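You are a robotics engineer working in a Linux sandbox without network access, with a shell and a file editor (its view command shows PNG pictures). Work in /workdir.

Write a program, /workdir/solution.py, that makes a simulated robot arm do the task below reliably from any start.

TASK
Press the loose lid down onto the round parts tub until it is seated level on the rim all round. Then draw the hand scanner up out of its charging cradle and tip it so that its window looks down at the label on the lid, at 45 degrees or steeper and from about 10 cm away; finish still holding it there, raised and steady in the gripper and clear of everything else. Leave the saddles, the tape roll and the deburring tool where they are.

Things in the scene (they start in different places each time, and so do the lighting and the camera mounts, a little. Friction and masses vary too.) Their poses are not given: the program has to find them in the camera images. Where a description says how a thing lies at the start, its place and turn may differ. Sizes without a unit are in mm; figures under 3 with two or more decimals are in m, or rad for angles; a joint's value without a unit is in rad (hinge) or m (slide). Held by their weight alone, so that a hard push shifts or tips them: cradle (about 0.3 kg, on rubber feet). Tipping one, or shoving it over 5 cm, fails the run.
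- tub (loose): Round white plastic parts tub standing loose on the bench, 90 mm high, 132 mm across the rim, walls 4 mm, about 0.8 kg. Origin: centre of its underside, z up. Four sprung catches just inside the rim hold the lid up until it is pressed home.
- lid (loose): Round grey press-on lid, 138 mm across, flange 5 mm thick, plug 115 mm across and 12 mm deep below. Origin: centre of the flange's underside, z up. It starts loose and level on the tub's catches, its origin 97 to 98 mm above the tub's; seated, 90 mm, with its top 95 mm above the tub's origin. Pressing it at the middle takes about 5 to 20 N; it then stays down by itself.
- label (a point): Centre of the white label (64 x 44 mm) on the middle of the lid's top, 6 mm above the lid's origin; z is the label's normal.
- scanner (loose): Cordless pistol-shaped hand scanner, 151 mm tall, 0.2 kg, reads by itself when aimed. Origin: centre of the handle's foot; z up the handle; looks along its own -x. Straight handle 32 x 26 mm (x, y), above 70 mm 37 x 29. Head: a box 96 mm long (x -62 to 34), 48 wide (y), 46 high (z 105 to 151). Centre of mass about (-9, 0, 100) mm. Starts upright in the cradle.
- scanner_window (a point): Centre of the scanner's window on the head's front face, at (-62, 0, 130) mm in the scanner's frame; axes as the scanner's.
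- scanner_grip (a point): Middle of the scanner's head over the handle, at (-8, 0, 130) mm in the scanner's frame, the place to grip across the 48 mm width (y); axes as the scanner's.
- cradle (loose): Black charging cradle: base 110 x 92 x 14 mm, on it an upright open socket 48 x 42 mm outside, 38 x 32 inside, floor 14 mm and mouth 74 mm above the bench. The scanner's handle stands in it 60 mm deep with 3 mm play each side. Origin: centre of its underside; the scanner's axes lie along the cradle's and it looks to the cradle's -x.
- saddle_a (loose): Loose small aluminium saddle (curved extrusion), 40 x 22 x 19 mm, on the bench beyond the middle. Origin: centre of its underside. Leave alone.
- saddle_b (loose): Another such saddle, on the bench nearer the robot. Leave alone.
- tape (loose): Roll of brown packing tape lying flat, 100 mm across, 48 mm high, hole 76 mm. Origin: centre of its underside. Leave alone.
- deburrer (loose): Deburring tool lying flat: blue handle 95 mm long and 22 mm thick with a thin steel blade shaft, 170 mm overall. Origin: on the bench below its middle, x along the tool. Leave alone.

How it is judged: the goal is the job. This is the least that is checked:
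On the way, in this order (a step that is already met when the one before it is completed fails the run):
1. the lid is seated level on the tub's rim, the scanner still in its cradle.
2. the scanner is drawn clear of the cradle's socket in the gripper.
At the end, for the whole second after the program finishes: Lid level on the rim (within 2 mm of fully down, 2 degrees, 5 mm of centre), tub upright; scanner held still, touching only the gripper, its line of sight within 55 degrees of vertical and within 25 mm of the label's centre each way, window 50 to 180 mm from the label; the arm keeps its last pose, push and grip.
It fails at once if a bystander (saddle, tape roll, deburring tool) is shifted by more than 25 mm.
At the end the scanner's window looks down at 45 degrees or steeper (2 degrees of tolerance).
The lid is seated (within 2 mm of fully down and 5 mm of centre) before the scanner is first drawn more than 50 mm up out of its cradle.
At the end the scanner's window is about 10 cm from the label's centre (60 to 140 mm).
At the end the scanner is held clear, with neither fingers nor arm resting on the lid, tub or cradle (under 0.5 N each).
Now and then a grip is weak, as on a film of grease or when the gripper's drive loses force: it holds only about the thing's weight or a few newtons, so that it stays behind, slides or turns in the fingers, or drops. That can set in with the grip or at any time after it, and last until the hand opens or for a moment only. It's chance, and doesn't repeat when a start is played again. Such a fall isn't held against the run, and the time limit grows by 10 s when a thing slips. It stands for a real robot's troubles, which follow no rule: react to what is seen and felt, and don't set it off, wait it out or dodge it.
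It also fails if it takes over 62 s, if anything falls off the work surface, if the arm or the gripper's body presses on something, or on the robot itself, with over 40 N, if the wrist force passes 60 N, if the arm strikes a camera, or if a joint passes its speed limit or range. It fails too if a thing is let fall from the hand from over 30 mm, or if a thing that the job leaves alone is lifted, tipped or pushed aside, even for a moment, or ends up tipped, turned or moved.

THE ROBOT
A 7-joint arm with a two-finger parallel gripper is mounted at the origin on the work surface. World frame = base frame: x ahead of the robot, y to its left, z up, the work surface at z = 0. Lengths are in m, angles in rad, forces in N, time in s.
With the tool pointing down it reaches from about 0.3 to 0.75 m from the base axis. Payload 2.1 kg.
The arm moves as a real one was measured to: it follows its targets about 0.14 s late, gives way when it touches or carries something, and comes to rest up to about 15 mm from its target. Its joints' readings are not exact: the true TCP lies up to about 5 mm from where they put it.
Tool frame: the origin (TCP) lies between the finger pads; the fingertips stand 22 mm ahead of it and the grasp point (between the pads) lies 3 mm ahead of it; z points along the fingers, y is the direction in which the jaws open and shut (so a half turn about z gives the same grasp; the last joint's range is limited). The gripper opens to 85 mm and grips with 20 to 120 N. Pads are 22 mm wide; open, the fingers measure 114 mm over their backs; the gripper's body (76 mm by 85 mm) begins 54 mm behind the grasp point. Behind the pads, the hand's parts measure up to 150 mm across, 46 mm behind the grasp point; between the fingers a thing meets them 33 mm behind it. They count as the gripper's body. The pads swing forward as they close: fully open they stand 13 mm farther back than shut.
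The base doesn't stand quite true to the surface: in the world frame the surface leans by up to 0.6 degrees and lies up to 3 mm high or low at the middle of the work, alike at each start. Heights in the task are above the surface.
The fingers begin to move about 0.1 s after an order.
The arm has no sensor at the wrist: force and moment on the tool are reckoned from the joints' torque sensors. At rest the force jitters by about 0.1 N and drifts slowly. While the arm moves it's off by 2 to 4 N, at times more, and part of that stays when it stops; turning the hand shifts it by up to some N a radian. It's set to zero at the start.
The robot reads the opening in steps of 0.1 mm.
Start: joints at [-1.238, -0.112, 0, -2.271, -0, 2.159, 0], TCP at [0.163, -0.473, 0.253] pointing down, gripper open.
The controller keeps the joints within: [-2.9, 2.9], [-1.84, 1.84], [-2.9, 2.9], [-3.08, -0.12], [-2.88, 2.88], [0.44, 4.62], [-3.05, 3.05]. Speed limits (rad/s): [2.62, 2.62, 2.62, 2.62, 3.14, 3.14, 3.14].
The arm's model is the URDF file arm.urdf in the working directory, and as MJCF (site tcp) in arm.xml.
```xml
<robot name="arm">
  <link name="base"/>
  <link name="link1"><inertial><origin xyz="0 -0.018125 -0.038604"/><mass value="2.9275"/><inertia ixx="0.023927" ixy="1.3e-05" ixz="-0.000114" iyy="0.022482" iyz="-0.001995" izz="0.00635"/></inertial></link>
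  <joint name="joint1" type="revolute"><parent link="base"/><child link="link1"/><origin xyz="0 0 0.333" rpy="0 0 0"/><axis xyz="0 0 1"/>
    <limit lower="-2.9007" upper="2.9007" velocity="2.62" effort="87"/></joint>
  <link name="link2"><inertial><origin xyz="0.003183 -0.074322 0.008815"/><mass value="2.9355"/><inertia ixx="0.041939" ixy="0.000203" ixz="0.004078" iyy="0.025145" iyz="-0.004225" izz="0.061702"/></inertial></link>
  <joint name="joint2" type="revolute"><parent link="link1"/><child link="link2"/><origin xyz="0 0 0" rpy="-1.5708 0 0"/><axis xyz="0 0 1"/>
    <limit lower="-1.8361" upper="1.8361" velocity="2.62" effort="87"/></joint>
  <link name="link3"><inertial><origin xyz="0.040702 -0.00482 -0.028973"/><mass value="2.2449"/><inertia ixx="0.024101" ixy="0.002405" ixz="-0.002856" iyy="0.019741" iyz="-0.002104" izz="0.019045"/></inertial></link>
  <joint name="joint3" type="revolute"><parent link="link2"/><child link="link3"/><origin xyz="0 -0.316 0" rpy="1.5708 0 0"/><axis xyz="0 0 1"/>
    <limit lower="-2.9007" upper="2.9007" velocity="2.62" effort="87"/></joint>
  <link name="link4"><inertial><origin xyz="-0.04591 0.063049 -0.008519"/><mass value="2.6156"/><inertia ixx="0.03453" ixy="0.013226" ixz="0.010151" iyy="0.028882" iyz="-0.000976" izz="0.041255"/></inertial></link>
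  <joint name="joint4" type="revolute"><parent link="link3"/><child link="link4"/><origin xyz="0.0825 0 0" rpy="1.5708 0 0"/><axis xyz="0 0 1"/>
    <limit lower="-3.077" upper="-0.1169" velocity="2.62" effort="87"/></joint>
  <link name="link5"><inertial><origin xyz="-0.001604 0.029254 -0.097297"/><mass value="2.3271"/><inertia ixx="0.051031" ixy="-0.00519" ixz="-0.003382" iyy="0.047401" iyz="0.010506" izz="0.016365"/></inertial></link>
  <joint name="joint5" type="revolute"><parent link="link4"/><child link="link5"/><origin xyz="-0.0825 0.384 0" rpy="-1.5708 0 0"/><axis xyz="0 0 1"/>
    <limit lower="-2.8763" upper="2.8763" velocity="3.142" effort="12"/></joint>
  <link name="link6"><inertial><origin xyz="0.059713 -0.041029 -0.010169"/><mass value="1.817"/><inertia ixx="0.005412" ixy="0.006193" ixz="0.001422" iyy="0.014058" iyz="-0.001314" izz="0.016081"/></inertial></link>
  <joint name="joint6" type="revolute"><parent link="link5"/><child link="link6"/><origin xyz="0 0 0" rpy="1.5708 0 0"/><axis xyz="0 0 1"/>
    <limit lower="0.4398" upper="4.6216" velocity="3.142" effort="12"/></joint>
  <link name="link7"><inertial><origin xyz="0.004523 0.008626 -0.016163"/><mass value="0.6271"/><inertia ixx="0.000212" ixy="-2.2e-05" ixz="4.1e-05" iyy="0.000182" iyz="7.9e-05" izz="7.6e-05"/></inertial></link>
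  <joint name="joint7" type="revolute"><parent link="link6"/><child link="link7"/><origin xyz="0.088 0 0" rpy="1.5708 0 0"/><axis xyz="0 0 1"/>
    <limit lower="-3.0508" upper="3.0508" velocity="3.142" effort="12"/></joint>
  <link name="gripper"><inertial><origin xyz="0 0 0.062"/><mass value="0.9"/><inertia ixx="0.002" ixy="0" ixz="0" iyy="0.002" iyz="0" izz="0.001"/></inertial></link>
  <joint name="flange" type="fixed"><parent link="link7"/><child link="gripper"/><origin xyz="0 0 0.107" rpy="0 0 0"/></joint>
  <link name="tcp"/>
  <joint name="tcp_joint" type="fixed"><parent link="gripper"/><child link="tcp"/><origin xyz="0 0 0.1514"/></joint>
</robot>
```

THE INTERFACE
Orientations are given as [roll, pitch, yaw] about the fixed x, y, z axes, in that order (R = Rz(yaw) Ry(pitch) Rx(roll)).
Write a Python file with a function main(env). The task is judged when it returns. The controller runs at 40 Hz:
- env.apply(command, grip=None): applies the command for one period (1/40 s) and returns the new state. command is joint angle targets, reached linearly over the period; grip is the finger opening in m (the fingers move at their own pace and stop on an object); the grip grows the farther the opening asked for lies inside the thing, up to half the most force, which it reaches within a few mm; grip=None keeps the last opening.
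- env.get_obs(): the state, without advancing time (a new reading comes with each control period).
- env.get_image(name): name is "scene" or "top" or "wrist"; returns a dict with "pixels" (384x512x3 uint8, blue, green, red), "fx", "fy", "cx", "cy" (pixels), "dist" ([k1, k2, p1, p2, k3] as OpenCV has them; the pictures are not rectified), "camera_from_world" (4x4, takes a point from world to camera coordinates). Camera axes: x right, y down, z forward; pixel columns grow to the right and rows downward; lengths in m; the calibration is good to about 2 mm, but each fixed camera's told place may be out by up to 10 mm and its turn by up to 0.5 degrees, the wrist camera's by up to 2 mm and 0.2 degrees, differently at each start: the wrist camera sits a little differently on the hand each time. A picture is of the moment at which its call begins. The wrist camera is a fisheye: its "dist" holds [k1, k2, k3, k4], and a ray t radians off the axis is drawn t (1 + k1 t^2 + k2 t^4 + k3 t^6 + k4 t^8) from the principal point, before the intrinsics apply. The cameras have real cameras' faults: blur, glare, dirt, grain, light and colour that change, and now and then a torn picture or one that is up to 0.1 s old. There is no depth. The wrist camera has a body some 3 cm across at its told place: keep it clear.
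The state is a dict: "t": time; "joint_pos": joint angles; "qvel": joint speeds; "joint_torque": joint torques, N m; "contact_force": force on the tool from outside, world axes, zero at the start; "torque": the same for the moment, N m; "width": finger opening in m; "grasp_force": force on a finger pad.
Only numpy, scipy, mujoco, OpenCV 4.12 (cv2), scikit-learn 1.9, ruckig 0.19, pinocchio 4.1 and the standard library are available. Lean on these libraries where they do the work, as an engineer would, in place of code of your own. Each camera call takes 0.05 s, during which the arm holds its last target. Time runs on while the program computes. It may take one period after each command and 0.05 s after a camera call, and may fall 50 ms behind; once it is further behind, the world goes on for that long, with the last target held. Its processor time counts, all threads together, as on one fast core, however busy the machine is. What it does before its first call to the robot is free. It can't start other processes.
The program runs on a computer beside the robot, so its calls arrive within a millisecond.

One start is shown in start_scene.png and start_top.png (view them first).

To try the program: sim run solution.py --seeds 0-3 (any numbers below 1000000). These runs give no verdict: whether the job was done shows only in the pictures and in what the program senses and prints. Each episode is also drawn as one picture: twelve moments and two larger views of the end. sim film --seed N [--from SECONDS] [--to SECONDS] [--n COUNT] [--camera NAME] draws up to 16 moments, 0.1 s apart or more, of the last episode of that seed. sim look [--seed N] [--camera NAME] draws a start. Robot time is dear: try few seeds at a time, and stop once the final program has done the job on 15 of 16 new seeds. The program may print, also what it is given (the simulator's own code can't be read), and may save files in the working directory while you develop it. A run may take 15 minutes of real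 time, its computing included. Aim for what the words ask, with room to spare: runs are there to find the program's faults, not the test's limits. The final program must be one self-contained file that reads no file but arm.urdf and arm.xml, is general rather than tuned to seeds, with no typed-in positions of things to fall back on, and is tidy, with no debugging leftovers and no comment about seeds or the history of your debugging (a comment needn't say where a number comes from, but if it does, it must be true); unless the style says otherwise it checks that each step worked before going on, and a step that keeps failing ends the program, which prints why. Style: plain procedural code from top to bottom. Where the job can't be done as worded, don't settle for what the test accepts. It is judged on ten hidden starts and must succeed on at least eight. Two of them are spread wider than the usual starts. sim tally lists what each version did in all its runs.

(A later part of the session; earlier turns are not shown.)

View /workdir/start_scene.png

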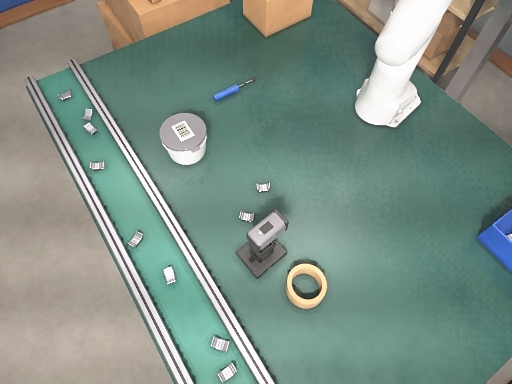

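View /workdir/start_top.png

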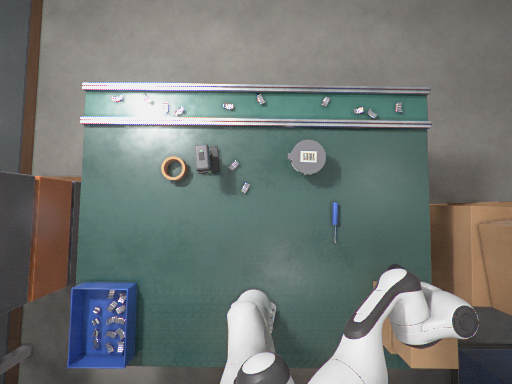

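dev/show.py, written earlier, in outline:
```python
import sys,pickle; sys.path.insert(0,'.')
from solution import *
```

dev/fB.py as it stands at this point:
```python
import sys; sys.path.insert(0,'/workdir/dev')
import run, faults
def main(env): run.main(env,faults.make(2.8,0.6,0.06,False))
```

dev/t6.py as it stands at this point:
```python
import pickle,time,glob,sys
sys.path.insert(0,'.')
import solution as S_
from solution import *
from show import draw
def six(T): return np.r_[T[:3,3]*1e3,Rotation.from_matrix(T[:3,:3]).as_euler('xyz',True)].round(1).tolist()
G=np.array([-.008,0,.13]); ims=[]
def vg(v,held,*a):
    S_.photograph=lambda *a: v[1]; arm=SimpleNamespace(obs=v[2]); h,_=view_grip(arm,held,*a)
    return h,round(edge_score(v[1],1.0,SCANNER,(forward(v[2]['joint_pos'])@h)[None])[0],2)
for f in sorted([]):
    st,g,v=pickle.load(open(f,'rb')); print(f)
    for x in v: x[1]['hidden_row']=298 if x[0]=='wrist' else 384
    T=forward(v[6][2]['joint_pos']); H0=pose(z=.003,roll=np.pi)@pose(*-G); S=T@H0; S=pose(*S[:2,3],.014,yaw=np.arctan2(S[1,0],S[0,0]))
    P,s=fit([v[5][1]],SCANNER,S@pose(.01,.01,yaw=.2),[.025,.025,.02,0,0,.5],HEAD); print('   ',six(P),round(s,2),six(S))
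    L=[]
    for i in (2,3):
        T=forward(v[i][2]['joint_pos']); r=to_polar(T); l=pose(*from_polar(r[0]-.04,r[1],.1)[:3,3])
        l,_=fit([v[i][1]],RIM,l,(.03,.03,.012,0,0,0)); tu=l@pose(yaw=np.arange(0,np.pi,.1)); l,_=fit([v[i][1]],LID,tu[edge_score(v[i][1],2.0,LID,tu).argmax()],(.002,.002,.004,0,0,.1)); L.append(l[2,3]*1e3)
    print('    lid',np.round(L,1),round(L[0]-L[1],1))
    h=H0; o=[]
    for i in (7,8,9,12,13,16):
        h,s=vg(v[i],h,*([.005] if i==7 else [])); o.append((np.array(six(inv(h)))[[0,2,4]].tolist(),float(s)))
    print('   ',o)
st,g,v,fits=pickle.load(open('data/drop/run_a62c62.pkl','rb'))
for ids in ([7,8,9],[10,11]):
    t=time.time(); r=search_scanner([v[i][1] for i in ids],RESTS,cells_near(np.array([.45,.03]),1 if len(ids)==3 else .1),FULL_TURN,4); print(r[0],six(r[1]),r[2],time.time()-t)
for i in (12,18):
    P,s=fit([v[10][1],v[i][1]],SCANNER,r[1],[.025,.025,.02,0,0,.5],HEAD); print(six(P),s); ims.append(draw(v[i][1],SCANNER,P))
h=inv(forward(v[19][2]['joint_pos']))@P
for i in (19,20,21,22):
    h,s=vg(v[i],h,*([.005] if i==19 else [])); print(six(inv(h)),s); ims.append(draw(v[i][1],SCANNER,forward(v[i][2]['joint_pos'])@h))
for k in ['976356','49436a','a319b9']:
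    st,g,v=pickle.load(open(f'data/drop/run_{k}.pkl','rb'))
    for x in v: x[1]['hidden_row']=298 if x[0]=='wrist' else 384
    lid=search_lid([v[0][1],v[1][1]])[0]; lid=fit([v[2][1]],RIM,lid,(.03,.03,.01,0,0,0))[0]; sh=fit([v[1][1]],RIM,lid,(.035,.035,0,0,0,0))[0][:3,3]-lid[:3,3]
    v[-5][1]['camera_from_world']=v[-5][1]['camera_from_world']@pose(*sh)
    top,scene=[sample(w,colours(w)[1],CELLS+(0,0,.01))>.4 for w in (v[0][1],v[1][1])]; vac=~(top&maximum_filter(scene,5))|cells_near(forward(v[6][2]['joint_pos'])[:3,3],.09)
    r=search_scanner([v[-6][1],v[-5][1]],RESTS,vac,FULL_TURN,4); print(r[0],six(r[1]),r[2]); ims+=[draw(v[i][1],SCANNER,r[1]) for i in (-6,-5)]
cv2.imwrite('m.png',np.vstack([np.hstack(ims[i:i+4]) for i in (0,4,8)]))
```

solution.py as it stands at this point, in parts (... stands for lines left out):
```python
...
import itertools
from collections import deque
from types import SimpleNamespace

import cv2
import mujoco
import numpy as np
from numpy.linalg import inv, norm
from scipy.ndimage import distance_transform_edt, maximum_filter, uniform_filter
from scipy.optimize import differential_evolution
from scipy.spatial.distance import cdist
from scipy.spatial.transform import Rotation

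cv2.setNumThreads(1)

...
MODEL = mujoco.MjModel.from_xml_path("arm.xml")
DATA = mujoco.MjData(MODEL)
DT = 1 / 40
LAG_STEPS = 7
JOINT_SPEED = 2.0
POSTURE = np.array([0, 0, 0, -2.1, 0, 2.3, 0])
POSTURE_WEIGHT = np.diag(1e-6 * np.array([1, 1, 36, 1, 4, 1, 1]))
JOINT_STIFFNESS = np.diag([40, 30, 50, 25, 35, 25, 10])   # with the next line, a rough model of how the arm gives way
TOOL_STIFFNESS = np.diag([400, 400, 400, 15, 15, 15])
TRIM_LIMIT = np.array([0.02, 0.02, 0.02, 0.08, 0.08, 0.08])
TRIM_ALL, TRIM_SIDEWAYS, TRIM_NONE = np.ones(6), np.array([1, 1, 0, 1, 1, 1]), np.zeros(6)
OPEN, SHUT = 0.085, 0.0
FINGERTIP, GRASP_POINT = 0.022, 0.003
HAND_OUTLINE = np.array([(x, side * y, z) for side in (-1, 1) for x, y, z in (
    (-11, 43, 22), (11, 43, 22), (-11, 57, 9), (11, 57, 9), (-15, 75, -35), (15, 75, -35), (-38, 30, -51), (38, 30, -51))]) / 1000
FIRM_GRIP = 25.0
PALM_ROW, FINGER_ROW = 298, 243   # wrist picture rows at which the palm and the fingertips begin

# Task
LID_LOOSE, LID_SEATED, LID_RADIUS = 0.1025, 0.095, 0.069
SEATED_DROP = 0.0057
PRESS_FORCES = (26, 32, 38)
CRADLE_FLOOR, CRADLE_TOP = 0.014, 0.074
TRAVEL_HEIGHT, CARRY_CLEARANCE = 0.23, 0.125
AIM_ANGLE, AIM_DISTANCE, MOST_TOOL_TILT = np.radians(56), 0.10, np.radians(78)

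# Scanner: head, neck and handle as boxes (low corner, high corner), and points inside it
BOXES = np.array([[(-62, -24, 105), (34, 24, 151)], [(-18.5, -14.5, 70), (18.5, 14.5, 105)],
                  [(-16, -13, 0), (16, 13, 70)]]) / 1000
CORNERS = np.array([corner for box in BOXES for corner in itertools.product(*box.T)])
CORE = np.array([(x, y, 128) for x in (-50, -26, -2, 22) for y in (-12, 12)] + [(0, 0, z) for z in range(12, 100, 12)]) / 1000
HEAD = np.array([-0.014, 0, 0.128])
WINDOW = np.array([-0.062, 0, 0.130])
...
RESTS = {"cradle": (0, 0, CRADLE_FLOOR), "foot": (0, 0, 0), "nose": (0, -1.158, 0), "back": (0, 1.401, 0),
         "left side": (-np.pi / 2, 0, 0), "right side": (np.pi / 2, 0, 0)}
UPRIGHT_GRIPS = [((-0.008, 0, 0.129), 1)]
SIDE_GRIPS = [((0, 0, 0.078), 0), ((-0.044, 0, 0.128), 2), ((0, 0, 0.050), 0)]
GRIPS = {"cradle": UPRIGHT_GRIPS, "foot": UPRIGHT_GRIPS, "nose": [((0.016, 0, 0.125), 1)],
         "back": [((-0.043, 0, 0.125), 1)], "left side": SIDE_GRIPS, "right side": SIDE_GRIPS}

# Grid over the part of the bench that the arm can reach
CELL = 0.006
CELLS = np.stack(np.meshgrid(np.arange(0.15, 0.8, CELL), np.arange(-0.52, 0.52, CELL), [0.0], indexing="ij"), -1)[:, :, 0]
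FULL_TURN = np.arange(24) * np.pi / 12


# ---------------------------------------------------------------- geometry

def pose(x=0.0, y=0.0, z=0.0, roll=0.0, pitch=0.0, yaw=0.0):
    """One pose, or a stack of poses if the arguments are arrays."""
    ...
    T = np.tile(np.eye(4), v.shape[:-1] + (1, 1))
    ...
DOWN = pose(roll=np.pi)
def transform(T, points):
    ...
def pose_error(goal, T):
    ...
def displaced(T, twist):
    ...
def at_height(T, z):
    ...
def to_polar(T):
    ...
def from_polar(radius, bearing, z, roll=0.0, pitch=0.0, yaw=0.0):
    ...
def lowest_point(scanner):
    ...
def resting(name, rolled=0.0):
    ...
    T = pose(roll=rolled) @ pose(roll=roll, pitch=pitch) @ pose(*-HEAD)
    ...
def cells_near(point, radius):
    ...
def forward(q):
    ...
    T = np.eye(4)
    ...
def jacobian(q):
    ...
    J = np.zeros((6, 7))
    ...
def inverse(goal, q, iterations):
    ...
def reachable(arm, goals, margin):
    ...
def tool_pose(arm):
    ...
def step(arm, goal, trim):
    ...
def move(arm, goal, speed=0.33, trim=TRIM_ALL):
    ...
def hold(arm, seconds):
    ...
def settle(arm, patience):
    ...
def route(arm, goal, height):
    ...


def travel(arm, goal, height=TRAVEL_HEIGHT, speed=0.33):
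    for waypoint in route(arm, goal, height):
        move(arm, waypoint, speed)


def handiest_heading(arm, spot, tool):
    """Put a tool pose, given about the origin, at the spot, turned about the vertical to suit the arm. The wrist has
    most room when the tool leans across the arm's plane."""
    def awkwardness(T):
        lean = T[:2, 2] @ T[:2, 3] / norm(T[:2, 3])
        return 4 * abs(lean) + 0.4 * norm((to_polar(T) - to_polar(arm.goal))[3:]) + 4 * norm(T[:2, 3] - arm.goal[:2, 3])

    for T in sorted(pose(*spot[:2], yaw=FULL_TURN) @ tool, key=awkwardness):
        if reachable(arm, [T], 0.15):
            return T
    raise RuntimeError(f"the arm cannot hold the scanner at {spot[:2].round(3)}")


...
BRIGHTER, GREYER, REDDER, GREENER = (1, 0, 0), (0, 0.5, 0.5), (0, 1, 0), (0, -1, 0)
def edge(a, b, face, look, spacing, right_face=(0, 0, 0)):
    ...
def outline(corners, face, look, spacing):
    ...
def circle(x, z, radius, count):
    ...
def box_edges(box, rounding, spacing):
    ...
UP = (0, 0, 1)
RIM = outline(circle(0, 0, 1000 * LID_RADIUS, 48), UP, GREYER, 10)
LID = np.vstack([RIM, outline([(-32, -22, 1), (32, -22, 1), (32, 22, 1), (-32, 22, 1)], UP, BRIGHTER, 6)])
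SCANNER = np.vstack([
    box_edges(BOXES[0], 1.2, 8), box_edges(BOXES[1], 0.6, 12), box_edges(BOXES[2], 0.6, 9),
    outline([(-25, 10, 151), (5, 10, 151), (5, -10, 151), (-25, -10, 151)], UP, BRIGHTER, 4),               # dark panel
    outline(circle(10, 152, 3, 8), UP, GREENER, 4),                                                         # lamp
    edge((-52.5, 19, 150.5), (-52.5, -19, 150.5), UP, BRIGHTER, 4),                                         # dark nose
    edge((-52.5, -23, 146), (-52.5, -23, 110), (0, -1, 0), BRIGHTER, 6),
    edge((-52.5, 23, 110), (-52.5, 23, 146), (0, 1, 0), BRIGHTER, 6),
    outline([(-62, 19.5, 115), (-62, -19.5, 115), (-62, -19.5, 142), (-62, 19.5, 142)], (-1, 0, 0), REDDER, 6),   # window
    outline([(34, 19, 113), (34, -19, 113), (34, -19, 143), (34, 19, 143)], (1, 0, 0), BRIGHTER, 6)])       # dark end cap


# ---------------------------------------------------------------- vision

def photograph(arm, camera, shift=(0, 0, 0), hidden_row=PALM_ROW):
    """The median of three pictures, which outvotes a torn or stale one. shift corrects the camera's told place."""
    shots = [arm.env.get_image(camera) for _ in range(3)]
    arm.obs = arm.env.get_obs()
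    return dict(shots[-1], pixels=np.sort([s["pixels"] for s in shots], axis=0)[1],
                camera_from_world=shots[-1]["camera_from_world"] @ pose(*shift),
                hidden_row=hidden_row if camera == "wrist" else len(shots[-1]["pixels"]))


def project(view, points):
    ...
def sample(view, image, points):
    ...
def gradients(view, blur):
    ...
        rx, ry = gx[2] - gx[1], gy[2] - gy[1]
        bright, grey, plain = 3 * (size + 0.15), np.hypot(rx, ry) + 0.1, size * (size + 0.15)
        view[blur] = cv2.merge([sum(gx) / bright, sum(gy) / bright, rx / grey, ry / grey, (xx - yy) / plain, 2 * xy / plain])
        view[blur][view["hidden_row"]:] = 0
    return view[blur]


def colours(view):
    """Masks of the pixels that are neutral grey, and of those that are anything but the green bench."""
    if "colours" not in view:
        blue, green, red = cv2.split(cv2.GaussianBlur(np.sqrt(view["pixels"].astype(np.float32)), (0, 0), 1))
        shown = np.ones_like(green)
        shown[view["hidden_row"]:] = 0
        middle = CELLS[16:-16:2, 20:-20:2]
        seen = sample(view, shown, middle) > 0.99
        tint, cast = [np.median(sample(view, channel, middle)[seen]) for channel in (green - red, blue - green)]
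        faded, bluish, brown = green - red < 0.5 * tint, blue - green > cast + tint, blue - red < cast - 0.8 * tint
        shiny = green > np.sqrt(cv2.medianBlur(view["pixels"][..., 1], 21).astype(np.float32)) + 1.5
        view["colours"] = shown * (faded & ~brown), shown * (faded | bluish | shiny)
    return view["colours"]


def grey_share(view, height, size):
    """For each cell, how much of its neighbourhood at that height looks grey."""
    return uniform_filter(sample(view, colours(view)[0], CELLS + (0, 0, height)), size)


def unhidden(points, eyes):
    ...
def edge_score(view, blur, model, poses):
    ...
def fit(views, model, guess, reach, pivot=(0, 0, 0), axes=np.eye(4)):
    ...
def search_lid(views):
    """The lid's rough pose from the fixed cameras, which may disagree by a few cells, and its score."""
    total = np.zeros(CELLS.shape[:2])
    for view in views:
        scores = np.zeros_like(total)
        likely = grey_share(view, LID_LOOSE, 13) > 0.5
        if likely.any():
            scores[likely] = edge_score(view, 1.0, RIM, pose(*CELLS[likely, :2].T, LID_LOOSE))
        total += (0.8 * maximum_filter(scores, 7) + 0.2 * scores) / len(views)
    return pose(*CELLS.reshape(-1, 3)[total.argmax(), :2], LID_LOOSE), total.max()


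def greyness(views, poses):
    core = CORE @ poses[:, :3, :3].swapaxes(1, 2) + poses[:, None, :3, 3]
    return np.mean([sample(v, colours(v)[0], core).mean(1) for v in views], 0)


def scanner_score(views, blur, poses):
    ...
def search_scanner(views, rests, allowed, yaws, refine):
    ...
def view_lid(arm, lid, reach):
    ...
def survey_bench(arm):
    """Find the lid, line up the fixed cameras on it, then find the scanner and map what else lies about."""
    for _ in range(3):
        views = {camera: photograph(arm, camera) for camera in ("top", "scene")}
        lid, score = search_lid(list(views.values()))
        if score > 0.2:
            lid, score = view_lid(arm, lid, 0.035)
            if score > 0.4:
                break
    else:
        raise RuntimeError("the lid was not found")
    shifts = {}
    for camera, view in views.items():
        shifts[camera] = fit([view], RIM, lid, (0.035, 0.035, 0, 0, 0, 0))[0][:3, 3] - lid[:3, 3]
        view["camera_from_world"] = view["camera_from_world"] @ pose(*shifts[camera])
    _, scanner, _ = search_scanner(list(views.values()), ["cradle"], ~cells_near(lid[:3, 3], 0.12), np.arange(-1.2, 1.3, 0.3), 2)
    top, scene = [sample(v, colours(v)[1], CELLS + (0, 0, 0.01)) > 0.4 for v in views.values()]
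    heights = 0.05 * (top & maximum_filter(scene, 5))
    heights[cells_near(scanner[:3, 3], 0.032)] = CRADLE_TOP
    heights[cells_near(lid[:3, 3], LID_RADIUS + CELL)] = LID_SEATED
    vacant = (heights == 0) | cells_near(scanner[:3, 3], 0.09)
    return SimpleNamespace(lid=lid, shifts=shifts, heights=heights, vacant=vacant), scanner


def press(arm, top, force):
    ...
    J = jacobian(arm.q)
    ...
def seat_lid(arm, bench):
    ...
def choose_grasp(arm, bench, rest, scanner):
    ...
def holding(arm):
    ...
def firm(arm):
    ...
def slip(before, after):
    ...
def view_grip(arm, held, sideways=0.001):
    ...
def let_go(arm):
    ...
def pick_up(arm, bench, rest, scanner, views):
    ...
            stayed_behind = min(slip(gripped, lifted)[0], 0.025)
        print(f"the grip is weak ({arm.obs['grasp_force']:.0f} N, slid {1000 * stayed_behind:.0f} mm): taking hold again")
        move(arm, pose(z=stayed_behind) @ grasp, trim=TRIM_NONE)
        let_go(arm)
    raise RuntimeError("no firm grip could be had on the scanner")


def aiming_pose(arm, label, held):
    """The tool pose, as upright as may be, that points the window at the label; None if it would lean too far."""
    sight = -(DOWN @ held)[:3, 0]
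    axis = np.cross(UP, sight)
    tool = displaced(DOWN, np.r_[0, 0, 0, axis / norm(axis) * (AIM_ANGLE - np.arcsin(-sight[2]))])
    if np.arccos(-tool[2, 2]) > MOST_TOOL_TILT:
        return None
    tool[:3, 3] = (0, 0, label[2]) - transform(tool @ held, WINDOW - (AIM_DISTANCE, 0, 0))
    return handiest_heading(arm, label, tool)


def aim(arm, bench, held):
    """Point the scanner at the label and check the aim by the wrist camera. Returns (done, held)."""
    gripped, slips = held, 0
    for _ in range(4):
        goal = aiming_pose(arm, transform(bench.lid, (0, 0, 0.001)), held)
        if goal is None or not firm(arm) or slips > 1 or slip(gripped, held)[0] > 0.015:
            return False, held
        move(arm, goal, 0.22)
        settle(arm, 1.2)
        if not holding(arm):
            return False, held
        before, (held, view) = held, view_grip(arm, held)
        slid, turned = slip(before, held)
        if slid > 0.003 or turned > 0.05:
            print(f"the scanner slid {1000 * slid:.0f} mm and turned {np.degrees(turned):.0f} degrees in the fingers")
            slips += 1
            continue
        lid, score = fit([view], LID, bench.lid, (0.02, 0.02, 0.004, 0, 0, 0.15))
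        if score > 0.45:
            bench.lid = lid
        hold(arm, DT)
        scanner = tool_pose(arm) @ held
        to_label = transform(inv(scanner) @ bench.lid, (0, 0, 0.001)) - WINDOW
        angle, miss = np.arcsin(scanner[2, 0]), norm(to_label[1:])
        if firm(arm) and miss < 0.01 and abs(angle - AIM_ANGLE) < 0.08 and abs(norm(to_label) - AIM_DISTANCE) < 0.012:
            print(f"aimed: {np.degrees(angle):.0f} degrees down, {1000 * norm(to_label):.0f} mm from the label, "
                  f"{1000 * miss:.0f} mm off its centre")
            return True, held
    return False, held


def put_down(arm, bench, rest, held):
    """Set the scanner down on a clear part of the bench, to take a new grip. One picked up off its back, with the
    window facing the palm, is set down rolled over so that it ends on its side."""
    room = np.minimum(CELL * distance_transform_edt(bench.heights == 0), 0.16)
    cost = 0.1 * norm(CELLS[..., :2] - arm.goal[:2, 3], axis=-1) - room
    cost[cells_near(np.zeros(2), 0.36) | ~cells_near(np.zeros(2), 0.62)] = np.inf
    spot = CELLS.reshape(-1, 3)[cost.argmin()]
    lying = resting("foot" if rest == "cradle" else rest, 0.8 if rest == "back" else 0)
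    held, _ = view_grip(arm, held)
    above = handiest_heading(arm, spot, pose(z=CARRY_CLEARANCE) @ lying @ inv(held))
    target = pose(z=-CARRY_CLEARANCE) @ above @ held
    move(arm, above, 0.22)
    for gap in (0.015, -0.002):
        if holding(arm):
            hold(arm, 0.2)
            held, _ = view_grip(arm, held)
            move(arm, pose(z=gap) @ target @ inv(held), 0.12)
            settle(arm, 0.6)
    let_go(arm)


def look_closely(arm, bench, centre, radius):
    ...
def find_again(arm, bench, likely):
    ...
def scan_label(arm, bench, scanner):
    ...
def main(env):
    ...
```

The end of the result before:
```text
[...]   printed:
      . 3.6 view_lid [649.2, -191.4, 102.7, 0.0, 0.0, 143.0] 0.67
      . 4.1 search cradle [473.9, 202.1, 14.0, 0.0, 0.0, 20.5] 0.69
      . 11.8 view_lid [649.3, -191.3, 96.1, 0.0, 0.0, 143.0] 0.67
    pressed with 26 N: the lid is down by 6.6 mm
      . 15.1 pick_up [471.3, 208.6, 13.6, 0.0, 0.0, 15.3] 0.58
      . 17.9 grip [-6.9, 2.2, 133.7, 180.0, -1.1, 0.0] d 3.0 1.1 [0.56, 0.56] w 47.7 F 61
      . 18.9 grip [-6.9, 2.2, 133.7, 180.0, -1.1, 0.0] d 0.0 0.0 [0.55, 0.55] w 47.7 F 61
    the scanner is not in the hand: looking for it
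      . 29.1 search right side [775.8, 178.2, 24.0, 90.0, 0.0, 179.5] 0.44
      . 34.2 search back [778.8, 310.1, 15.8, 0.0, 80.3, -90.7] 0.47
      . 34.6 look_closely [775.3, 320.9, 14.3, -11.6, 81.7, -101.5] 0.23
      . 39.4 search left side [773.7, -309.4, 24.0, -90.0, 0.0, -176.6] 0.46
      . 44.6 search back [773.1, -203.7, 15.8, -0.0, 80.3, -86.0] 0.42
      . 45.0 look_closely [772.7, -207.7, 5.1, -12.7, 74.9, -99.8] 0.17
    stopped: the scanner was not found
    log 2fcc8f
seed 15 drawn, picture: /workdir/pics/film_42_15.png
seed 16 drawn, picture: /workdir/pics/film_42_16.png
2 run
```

```bash
cd /workdir; cp data/run_50a81f.pkl data/run_2fcc8f.pkl data/drop/; python - <<'E'
import pickle,cv2,numpy as np
rows=[]
for k in ['50a81f','2fcc8f']:
    st,g,v,f=pickle.load(open(f'data/drop/run_{k}.pkl','rb'))
    rows.append(np.hstack([v[i][1]['pixels'] for i in (7,8,9,10)]))
cv2.imwrite('m.png',np.vstack(rows))
E
sim film --seed 16 --from 22 --to 24.4 --n 12
```

View /workdir/m.png

```text
picture: /workdir/pics/part_1_16.png
```

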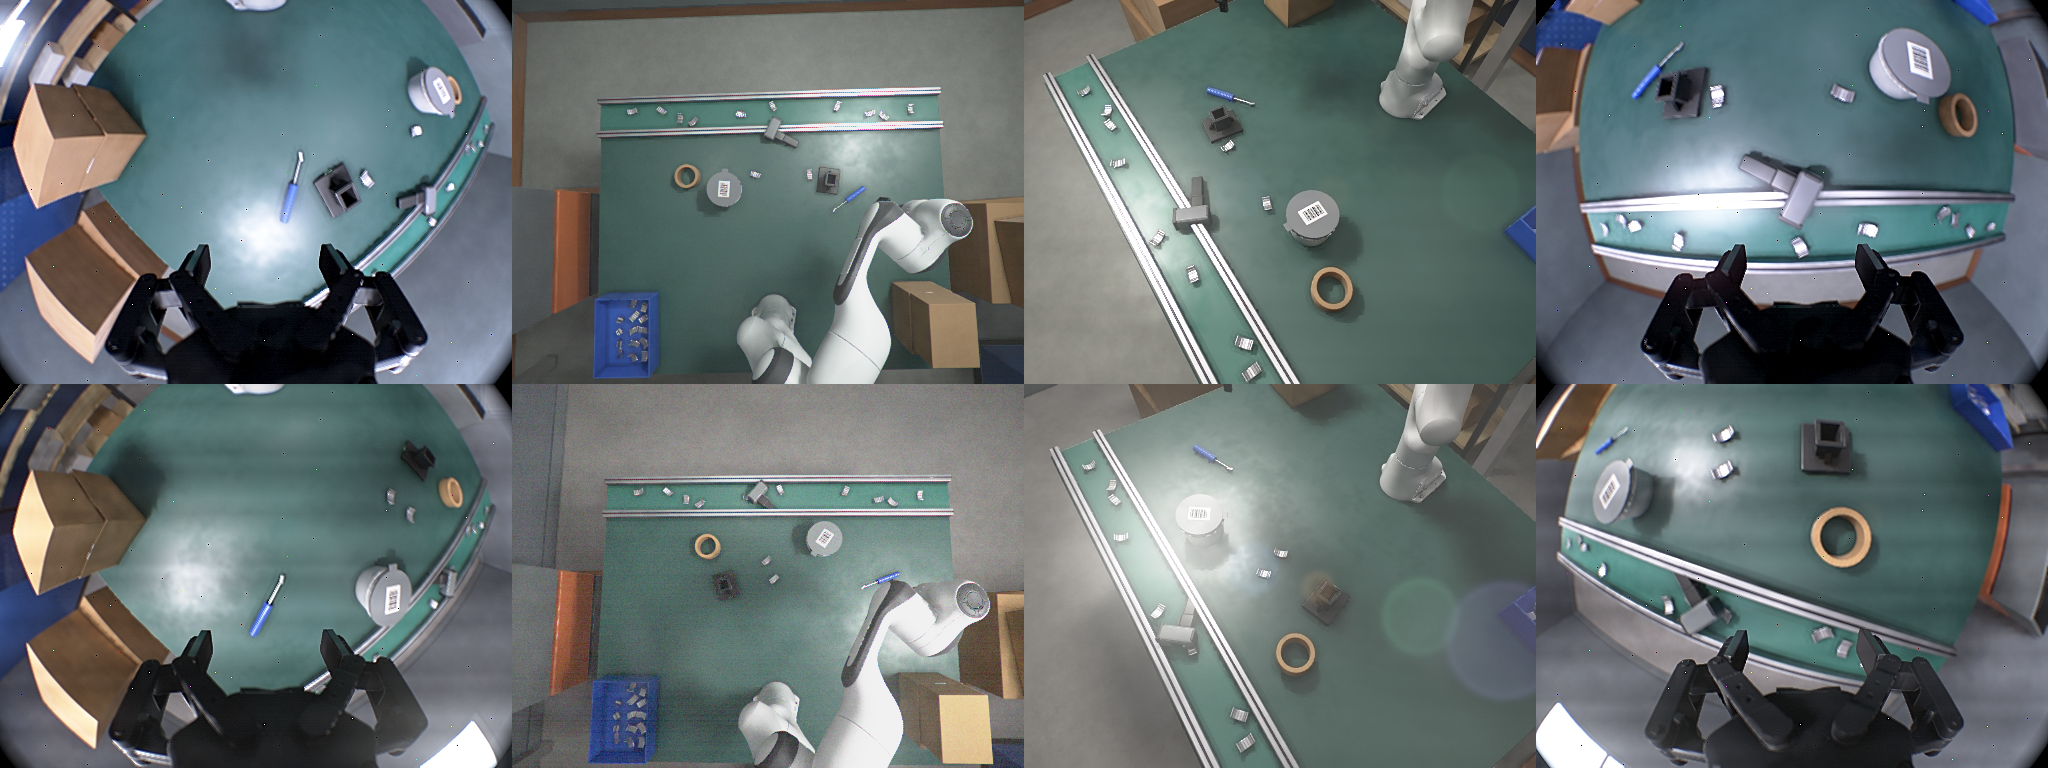

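View /workdir/pics/part_1_16.png

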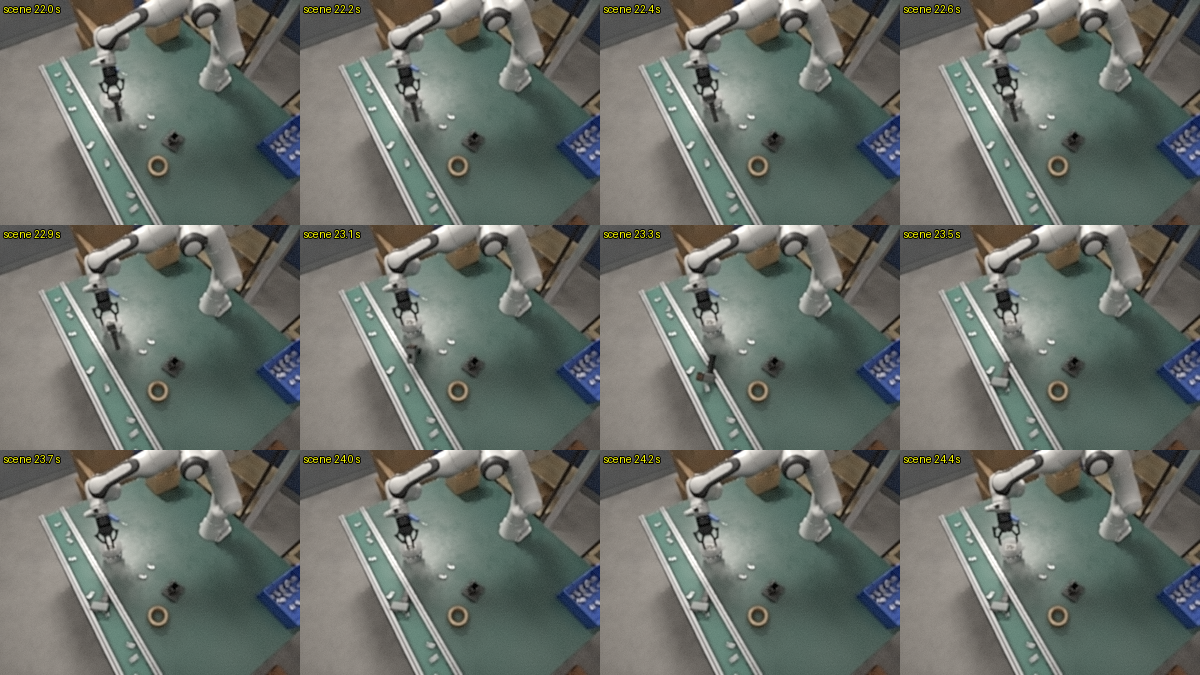

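```bash
cd /workdir; python - <<'E'
s=open('solution.py').read()
a=s.index("def handiest_heading"); b=s.index("    for T in sorted(pose(*spot")
s=s[:a]+'''def handiest_heading(arm, spot, tool, risk=lambda T: 0):
    """Put a tool pose, given about the origin, at the spot, turned about the vertical to suit the arm. Leaning the tool
    away from the base would stretch the wrist straight."""
    def awkwardness(T):
        lean = T[:2, 2] @ T[:2, 3] / norm(T[:2, 3])
        turn = norm((to_polar(T) - to_polar(arm.goal))[3:])
        return 4 * max(lean, 0) + 0.8 * turn + 4 * norm(T[:2, 3] - arm.goal[:2, 3]) + risk(T)

'''+s[b:]
s=s.replace("    return SimpleNamespace(lid=lid, shifts=shifts, heights=heights, vacant=vacant), scanner","    room = CELL * distance_transform_edt((heights == 0) & cells_near(BASE, 0.74) & ~cells_near(BASE, 0.25))\n    return SimpleNamespace(lid=lid, shifts=shifts, heights=heights, vacant=vacant, room=room), scanner")
s=s.replace("FULL_TURN = ","BASE = np.zeros(3)\nFULL_TURN = ")
s=s.replace('''    room = np.minimum(CELL * distance_transform_edt(bench.heights == 0), 0.16)
    cost = 0.1 * norm(CELLS[..., :2] - arm.goal[:2, 3], axis=-1) - room
    cost[cells_near(np.zeros(2), 0.36) | ~cells_near(np.zeros(2), 0.62)] = np.inf
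''','''    cost = 0.05 * norm(CELLS[..., :2] - arm.goal[:2, 3], axis=-1) - np.minimum(bench.room, 0.12)
    cost[np.abs(CELLS[..., 1]) > CELLS[..., 0]] = np.inf
''')
a=s.index("def aiming_pose"); b=s.index("    sight = ")
s=s[:a]+'''def aiming_pose(arm, bench, held):
    """The tool pose, as upright as may be, that points the window at the label; None if it would lean too far. A
    scanner that slips out tumbles away from the tub, so that side should be clear bench."""
    label = transform(bench.lid, LABEL)

    def risk(T):
        away = (transform(T @ held, CORE.mean(0)) - label)[:2]
        strip = label[:2] + np.outer(np.linspace(0.15, 0.33, 7), away / norm(away))
        room = map_coordinates(bench.room, ((strip - CELLS[0, 0, :2]) / CELL).T, order=0)
        return 3 * (1 - np.minimum(room / 0.06, 1).mean())

'''+s[b:]
s=s.replace("return handiest_heading(arm, label, tool)","return handiest_heading(arm, label, tool, risk)").replace("aiming_pose(arm, transform(bench.lid, (0, 0, 0.001)), held)","aiming_pose(arm, bench, held)").replace("bench.lid, (0, 0, 0.001))","bench.lid, LABEL)")
s=s.replace("SEATED_DROP =","LABEL = (0, 0, 0.001)   # in the lid's frame, whose origin is the middle of its top\nSEATED_DROP =").replace("distance_transform_edt, maximum_filter","distance_transform_edt, map_coordinates, maximum_filter")
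open('solution.py','w').write(s)
E
cat > dev/t7.py <<'E'
import pickle,time,glob,sys
sys.path.insert(0,'.')
from solution import *
from show import draw
st,g,v=pickle.load(open(f'data/drop/run_49436a.pkl','rb'))
for x in v: x[1]['hidden_row']=298 if x[0]=='wrist' else 384
lid=search_lid([v[0][1],v[1][1]])[0]; lid=fit([v[2][1]],RIM,lid,(.03,.03,.01,0,0,0))[0]; sh=fit([v[1][1]],RIM,lid,(.035,.035,0,0,0,0))[0][:3,3]-lid[:3,3]
v[-5][1]['camera_from_world']=v[-5][1]['camera_from_world']@pose(*sh)
vs=[v[-6][1],v[-5][1]]
r=search_scanner(vs,RESTS,cells_near(np.array([.62,.1]),.1),FULL_TURN,4); print(r,greyness(vs,r[1][None]))
T=pose(.524,.018,.0158,0,1.401,0); best=max((fit(vs,SCANNER,pose(.524,.018,.0158,0,1.401,y),(.02,.02,0,0,0,.3),HEAD) for y in np.arange(0,1.3,.3)),key=lambda x:x[1]); print(best,greyness(vs,best[0][None]))
ims=[draw(w,SCANNER,best[0]) for w in vs]+[draw(dict(w,pixels=np.dstack([colours(w)[0]*255]*3)),SCANNER,best[0]) for w in vs]
cv2.imwrite('m.png',np.hstack(ims))
E
python dev/t7.py
```

View /workdir/m.png

```text
('back', array([[ 0.16466576, -0.22456267,  0.96044614,  0.52373646],
       [ 0.03794696,  0.97445965,  0.22133328,  0.01897935],
       [-0.9856192 ,  0.        ,  0.16898161,  0.01576991],
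       [ 0.        ,  0.        ,  0.        ,  1.        ]]), np.float64(0.6308716236888685)) [0.67071533]
(array([[ 1.64522023e-01, -2.28222310e-01,  9.59607775e-01,
         5.23767273e-01],
       [ 3.85653730e-02,  9.73609047e-01,  2.24940291e-01,
         1.86263069e-02],
       [-9.85619204e-01, -2.77555756e-17,  1.68981608e-01,
         1.58000000e-02],
       [ 0.00000000e+00,  0.00000000e+00,  0.00000000e+00,
         1.00000000e+00]]), np.float64(0.42924362763261503)) [0.6687012]
```

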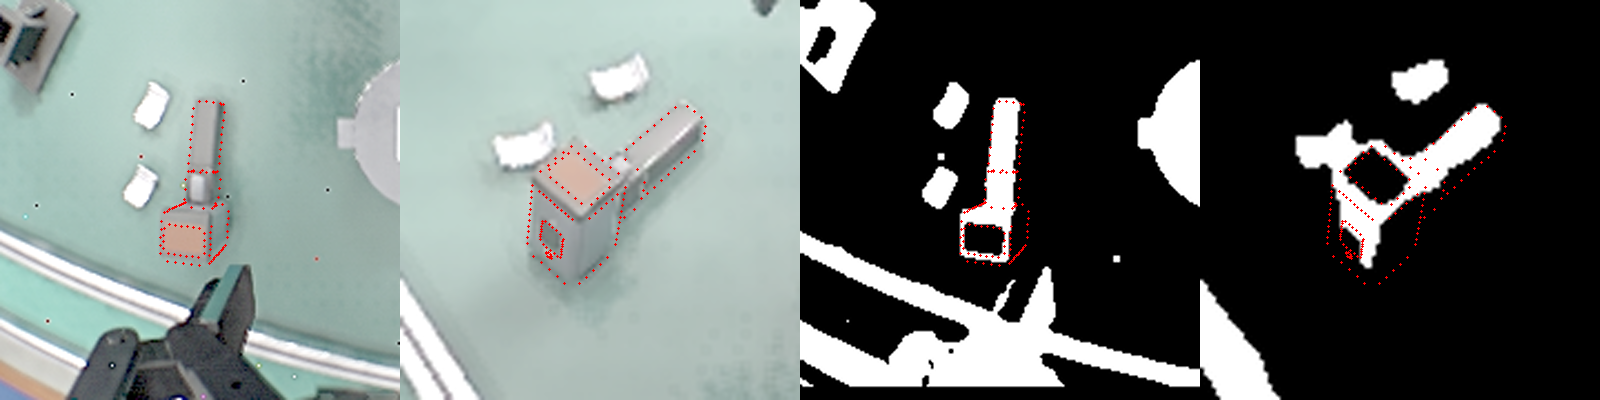

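```bash
cd /workdir; python - <<'E'
s=open('solution.py').read()
s=s.replace('''def colours(view):
    """Masks of the pixels that are neutral grey, and of those that are anything but the green bench."""
    if "colours" not in view:''','''def foreground(view):
    """Per pixel: 0 for the green bench, 1 for neutral grey like the scanner and the lid, 0.7 for anything else."""
    if "foreground" not in view:''')
s=s.replace('''view["colours"] = shown * (faded & ~brown), shown * (faded | bluish | shiny)
    return view["colours"]''','''view["foreground"] = shown * np.where(faded & ~brown, 1, 0.7 * (faded | bluish | shiny)).astype(np.float32)
    return view["foreground"]''')
s=s.replace("colours(view)[0]","foreground(view)").replace("colours(v)[0]","foreground(v)").replace("colours(v)[1], CELLS + (0, 0, 0.01)) > 0.4","foreground(v), CELLS + (0, 0, 0.01)) > 0.3")
s=s.replace("grey_share","covered").replace("neighbourhood at that height looks grey","neighbourhood at that height is foreground").replace("greyness","solidity")
s=s.replace("def solidity(views, poses):\n",'def solidity(views, poses):\n    """How much of the scanner\'s body lies on foreground, for each pose."""\n')
open('solution.py','w').write(s)
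s=open('dev/t6.py').read().replace("colours(w)[1]","foreground(w)"); open('dev/t6.py','w').write(s)
E
python dev/t6.py | tail -3; python - <<'E'
s=open('/workdir/dev/t5.py').read(); open('/workdir/dev/t8.py','w').write(s[:s.index("G=np")]+s[s.index("ks=["):])
E
python dev/t8.py; sim run dev/fB.py --seeds 15,16
```

```text
nose [229.0, -36.9, 14.7, -0.0, -66.3, 119.6] 0.7372528518865937
back [523.7, 19.0, 15.8, 0.0, 80.3, 13.0] 0.6708682625829496
back [453.2, 196.8, 15.8, -0.0, 80.3, 22.9] 0.49593576624930125
0 0.51 [ 529.  -209.7   13.7] 0.77
1 0.5 [457.9 154.4   1.7] 0.74
2 0.51 [ 614.8 -173.3  -19.5] 0.79
3 0.57 [541.  219.5 -17.8] 0.73
4 0.51 [ 505.2 -232.6  -17.6] 0.61
5 0.53 [441.6 286.9 -24.7] 0.67
6 0.54 [ 638.8 -154.6   -7.5] 0.72
7 0.5 [445.2 252.3  16. ] 0.7
8 0.52 [ 565.5 -175.9   -9.4] 0.67
9 0.55 [608.2 172.5  23.9] 0.8
10 0.54 [ 487.6 -282.    21.5] 0.75
11 0.46 [ 569.4 -147.5  -18.7] 0.71
12 0.48 [494.1 232.2 -20.1] 0.7
13 0.52 [661.5 212.8 -22.5] 0.7
14 0.5 [484.8 208.9  15.5] 0.75
15 0.53 [ 547.4 -236.     8.5] 0.61
16 0.39 [469.6 213.   20.5] 0.72
17 0.49 [ 595.9 -192.2    8.9] 0.77
18 0.54 [467.3 163.8   6.3] 0.75
19 0.5 [605.8 229.4   1.1] 0.74
seed 15: ran (46.11 s, 5.18 s of it while the program computed)
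  peaks (forces smoothed over 0.04 s; joint_speed as a share of its limit): {'wrist_N': 26.53, 'joint_speed': 0.64}
  printed:
      . 4.0 view_lid [517.3, 180.6, 102.9, 0.0, 0.0, -0.2] 0.68
      . 4.7 search cradle [549.5, -245.9, 14.0, 0.0, 0.0, -9.7] 0.66
      . 12.3 view_lid [517.7, 180.8, 96.5, 0.0, 0.0, -0.3] 0.68
    pressed with 26 N: the lid is down by 6.4 mm
      . 15.5 pick_up [548.3, -249.7, 15.9, 0.0, 0.0, -5.8] 0.54
      . 18.6 grip [-9.7, 2.6, 135.1, 180.0, -0.2, 0.0] d 4.4 0.2 [0.51, 0.51] w 47.6 F 61
      . 19.7 grip [-9.7, 2.6, 135.1, 180.0, -0.2, 0.0] d 0.0 0.0 [0.51, 0.51] w 47.6 F 61
      . 24.0 grip [-6.5, 2.5, 140.0, 180.0, 2.9, 0.0] d 5.8 3.0 [0.38, 0.39] w 60.0 F 0
    the scanner slid 6 mm and turned 3 degrees in the fingers
    setting the scanner down for a new grip
      . 24.6 grip [-6.5, 2.5, 140.0, 180.0, 2.9, 0.0] d 0.0 0.0 [0.08, 0.14] w 60.0 F 0
      . 32.1 search right side [462.2, 404.1, 24.0, 90.0, 0.0, -73.5] 0.63
      . 32.3 look_closely [460.9, 403.7, 11.9, 80.0, -2.9, -73.0] 0.36
    the scanner rests on: right side
      . 35.6 pick_up [462.8, 403.9, 25.5, 90.0, 0.0, -74.2] 0.45
      . 38.9 grip [-2.0, 7.9, 74.4, -180.0, 84.1, 90.0] d 5.7 5.9 [0.36, 0.4] w 36.1 F 61
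      . 40.0 grip [-1.0, 8.7, 76.0, 180.0, 84.7, 90.0] d 2.1 0.6 [0.39, 0.39] w 36.1 F 61
      . 44.7 grip [0.0, 9.9, 74.7, 180.0, 84.0, 90.0] d 2.0 0.8 [0.42, 0.42] w 36.1 F 61
      . 44.7 aim [513.2, 179.2, 100.5, 0.0, 0.0, 0.9] 0.58
    aimed: 56 degrees down, 92 mm from the label, 3 mm off its centre
    log 50a81f
seed 16: ran (47.06 s, 9.43 s of it while the program computed)
  peaks (forces smoothed over 0.04 s; joint_speed as a share of its limit): {'wrist_N': 25.99, 'joint_speed': 0.64}
  printed:
      . 3.5 view_lid [649.1, -191.3, 102.8, 0.0, 0.0, 143.1] 0.67
      . 4.1 search cradle [473.5, 201.9, 14.0, 0.0, 0.0, 20.5] 0.73
      . 11.8 view_lid [649.2, -191.2, 96.3, 0.0, 0.0, 143.1] 0.67
    pressed with 26 N: the lid is down by 6.5 mm
      . 15.2 pick_up [471.1, 209.0, 13.6, 0.0, 0.0, 16.6] 0.58
      . 17.9 grip [-6.8, 1.4, 132.7, 180.0, -0.1, 0.0] d 2.0 0.1 [0.57, 0.57] w 47.4 F 67
      . 19.0 grip [-6.8, 1.4, 132.7, 180.0, -0.1, 0.0] d 0.0 0.0 [0.57, 0.57] w 47.4 F 66
    the scanner is not in the hand: looking for it
      . 29.5 search foot [657.8, 75.7, 0.0, 0.0, 0.0, -106.1] 0.43
      . 34.3 search cradle [689.2, 122.8, 14.0, 0.0, 0.0, -104.7] 0.49
      . 34.7 look_closely [682.8, 118.1, 8.1, -1.9, -2.0, -103.7] 0.26
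      . 40.0 search left side [773.7, -312.1, 24.0, -90.0, 0.0, -176.5] 0.44
      . 45.4 search back [774.4, -230.7, 15.8, -0.0, 80.3, -87.7] 0.4
      . 45.8 look_closely [772.0, -248.1, -5.2, -8.7, 68.9, -95.6] 0.18
    stopped: the scanner was not found
    log 2fcc8f
seed 15 drawn, picture: /workdir/pics/film_44_15.png
seed 16 drawn, picture: /workdir/pics/film_44_16.png
2 run
```

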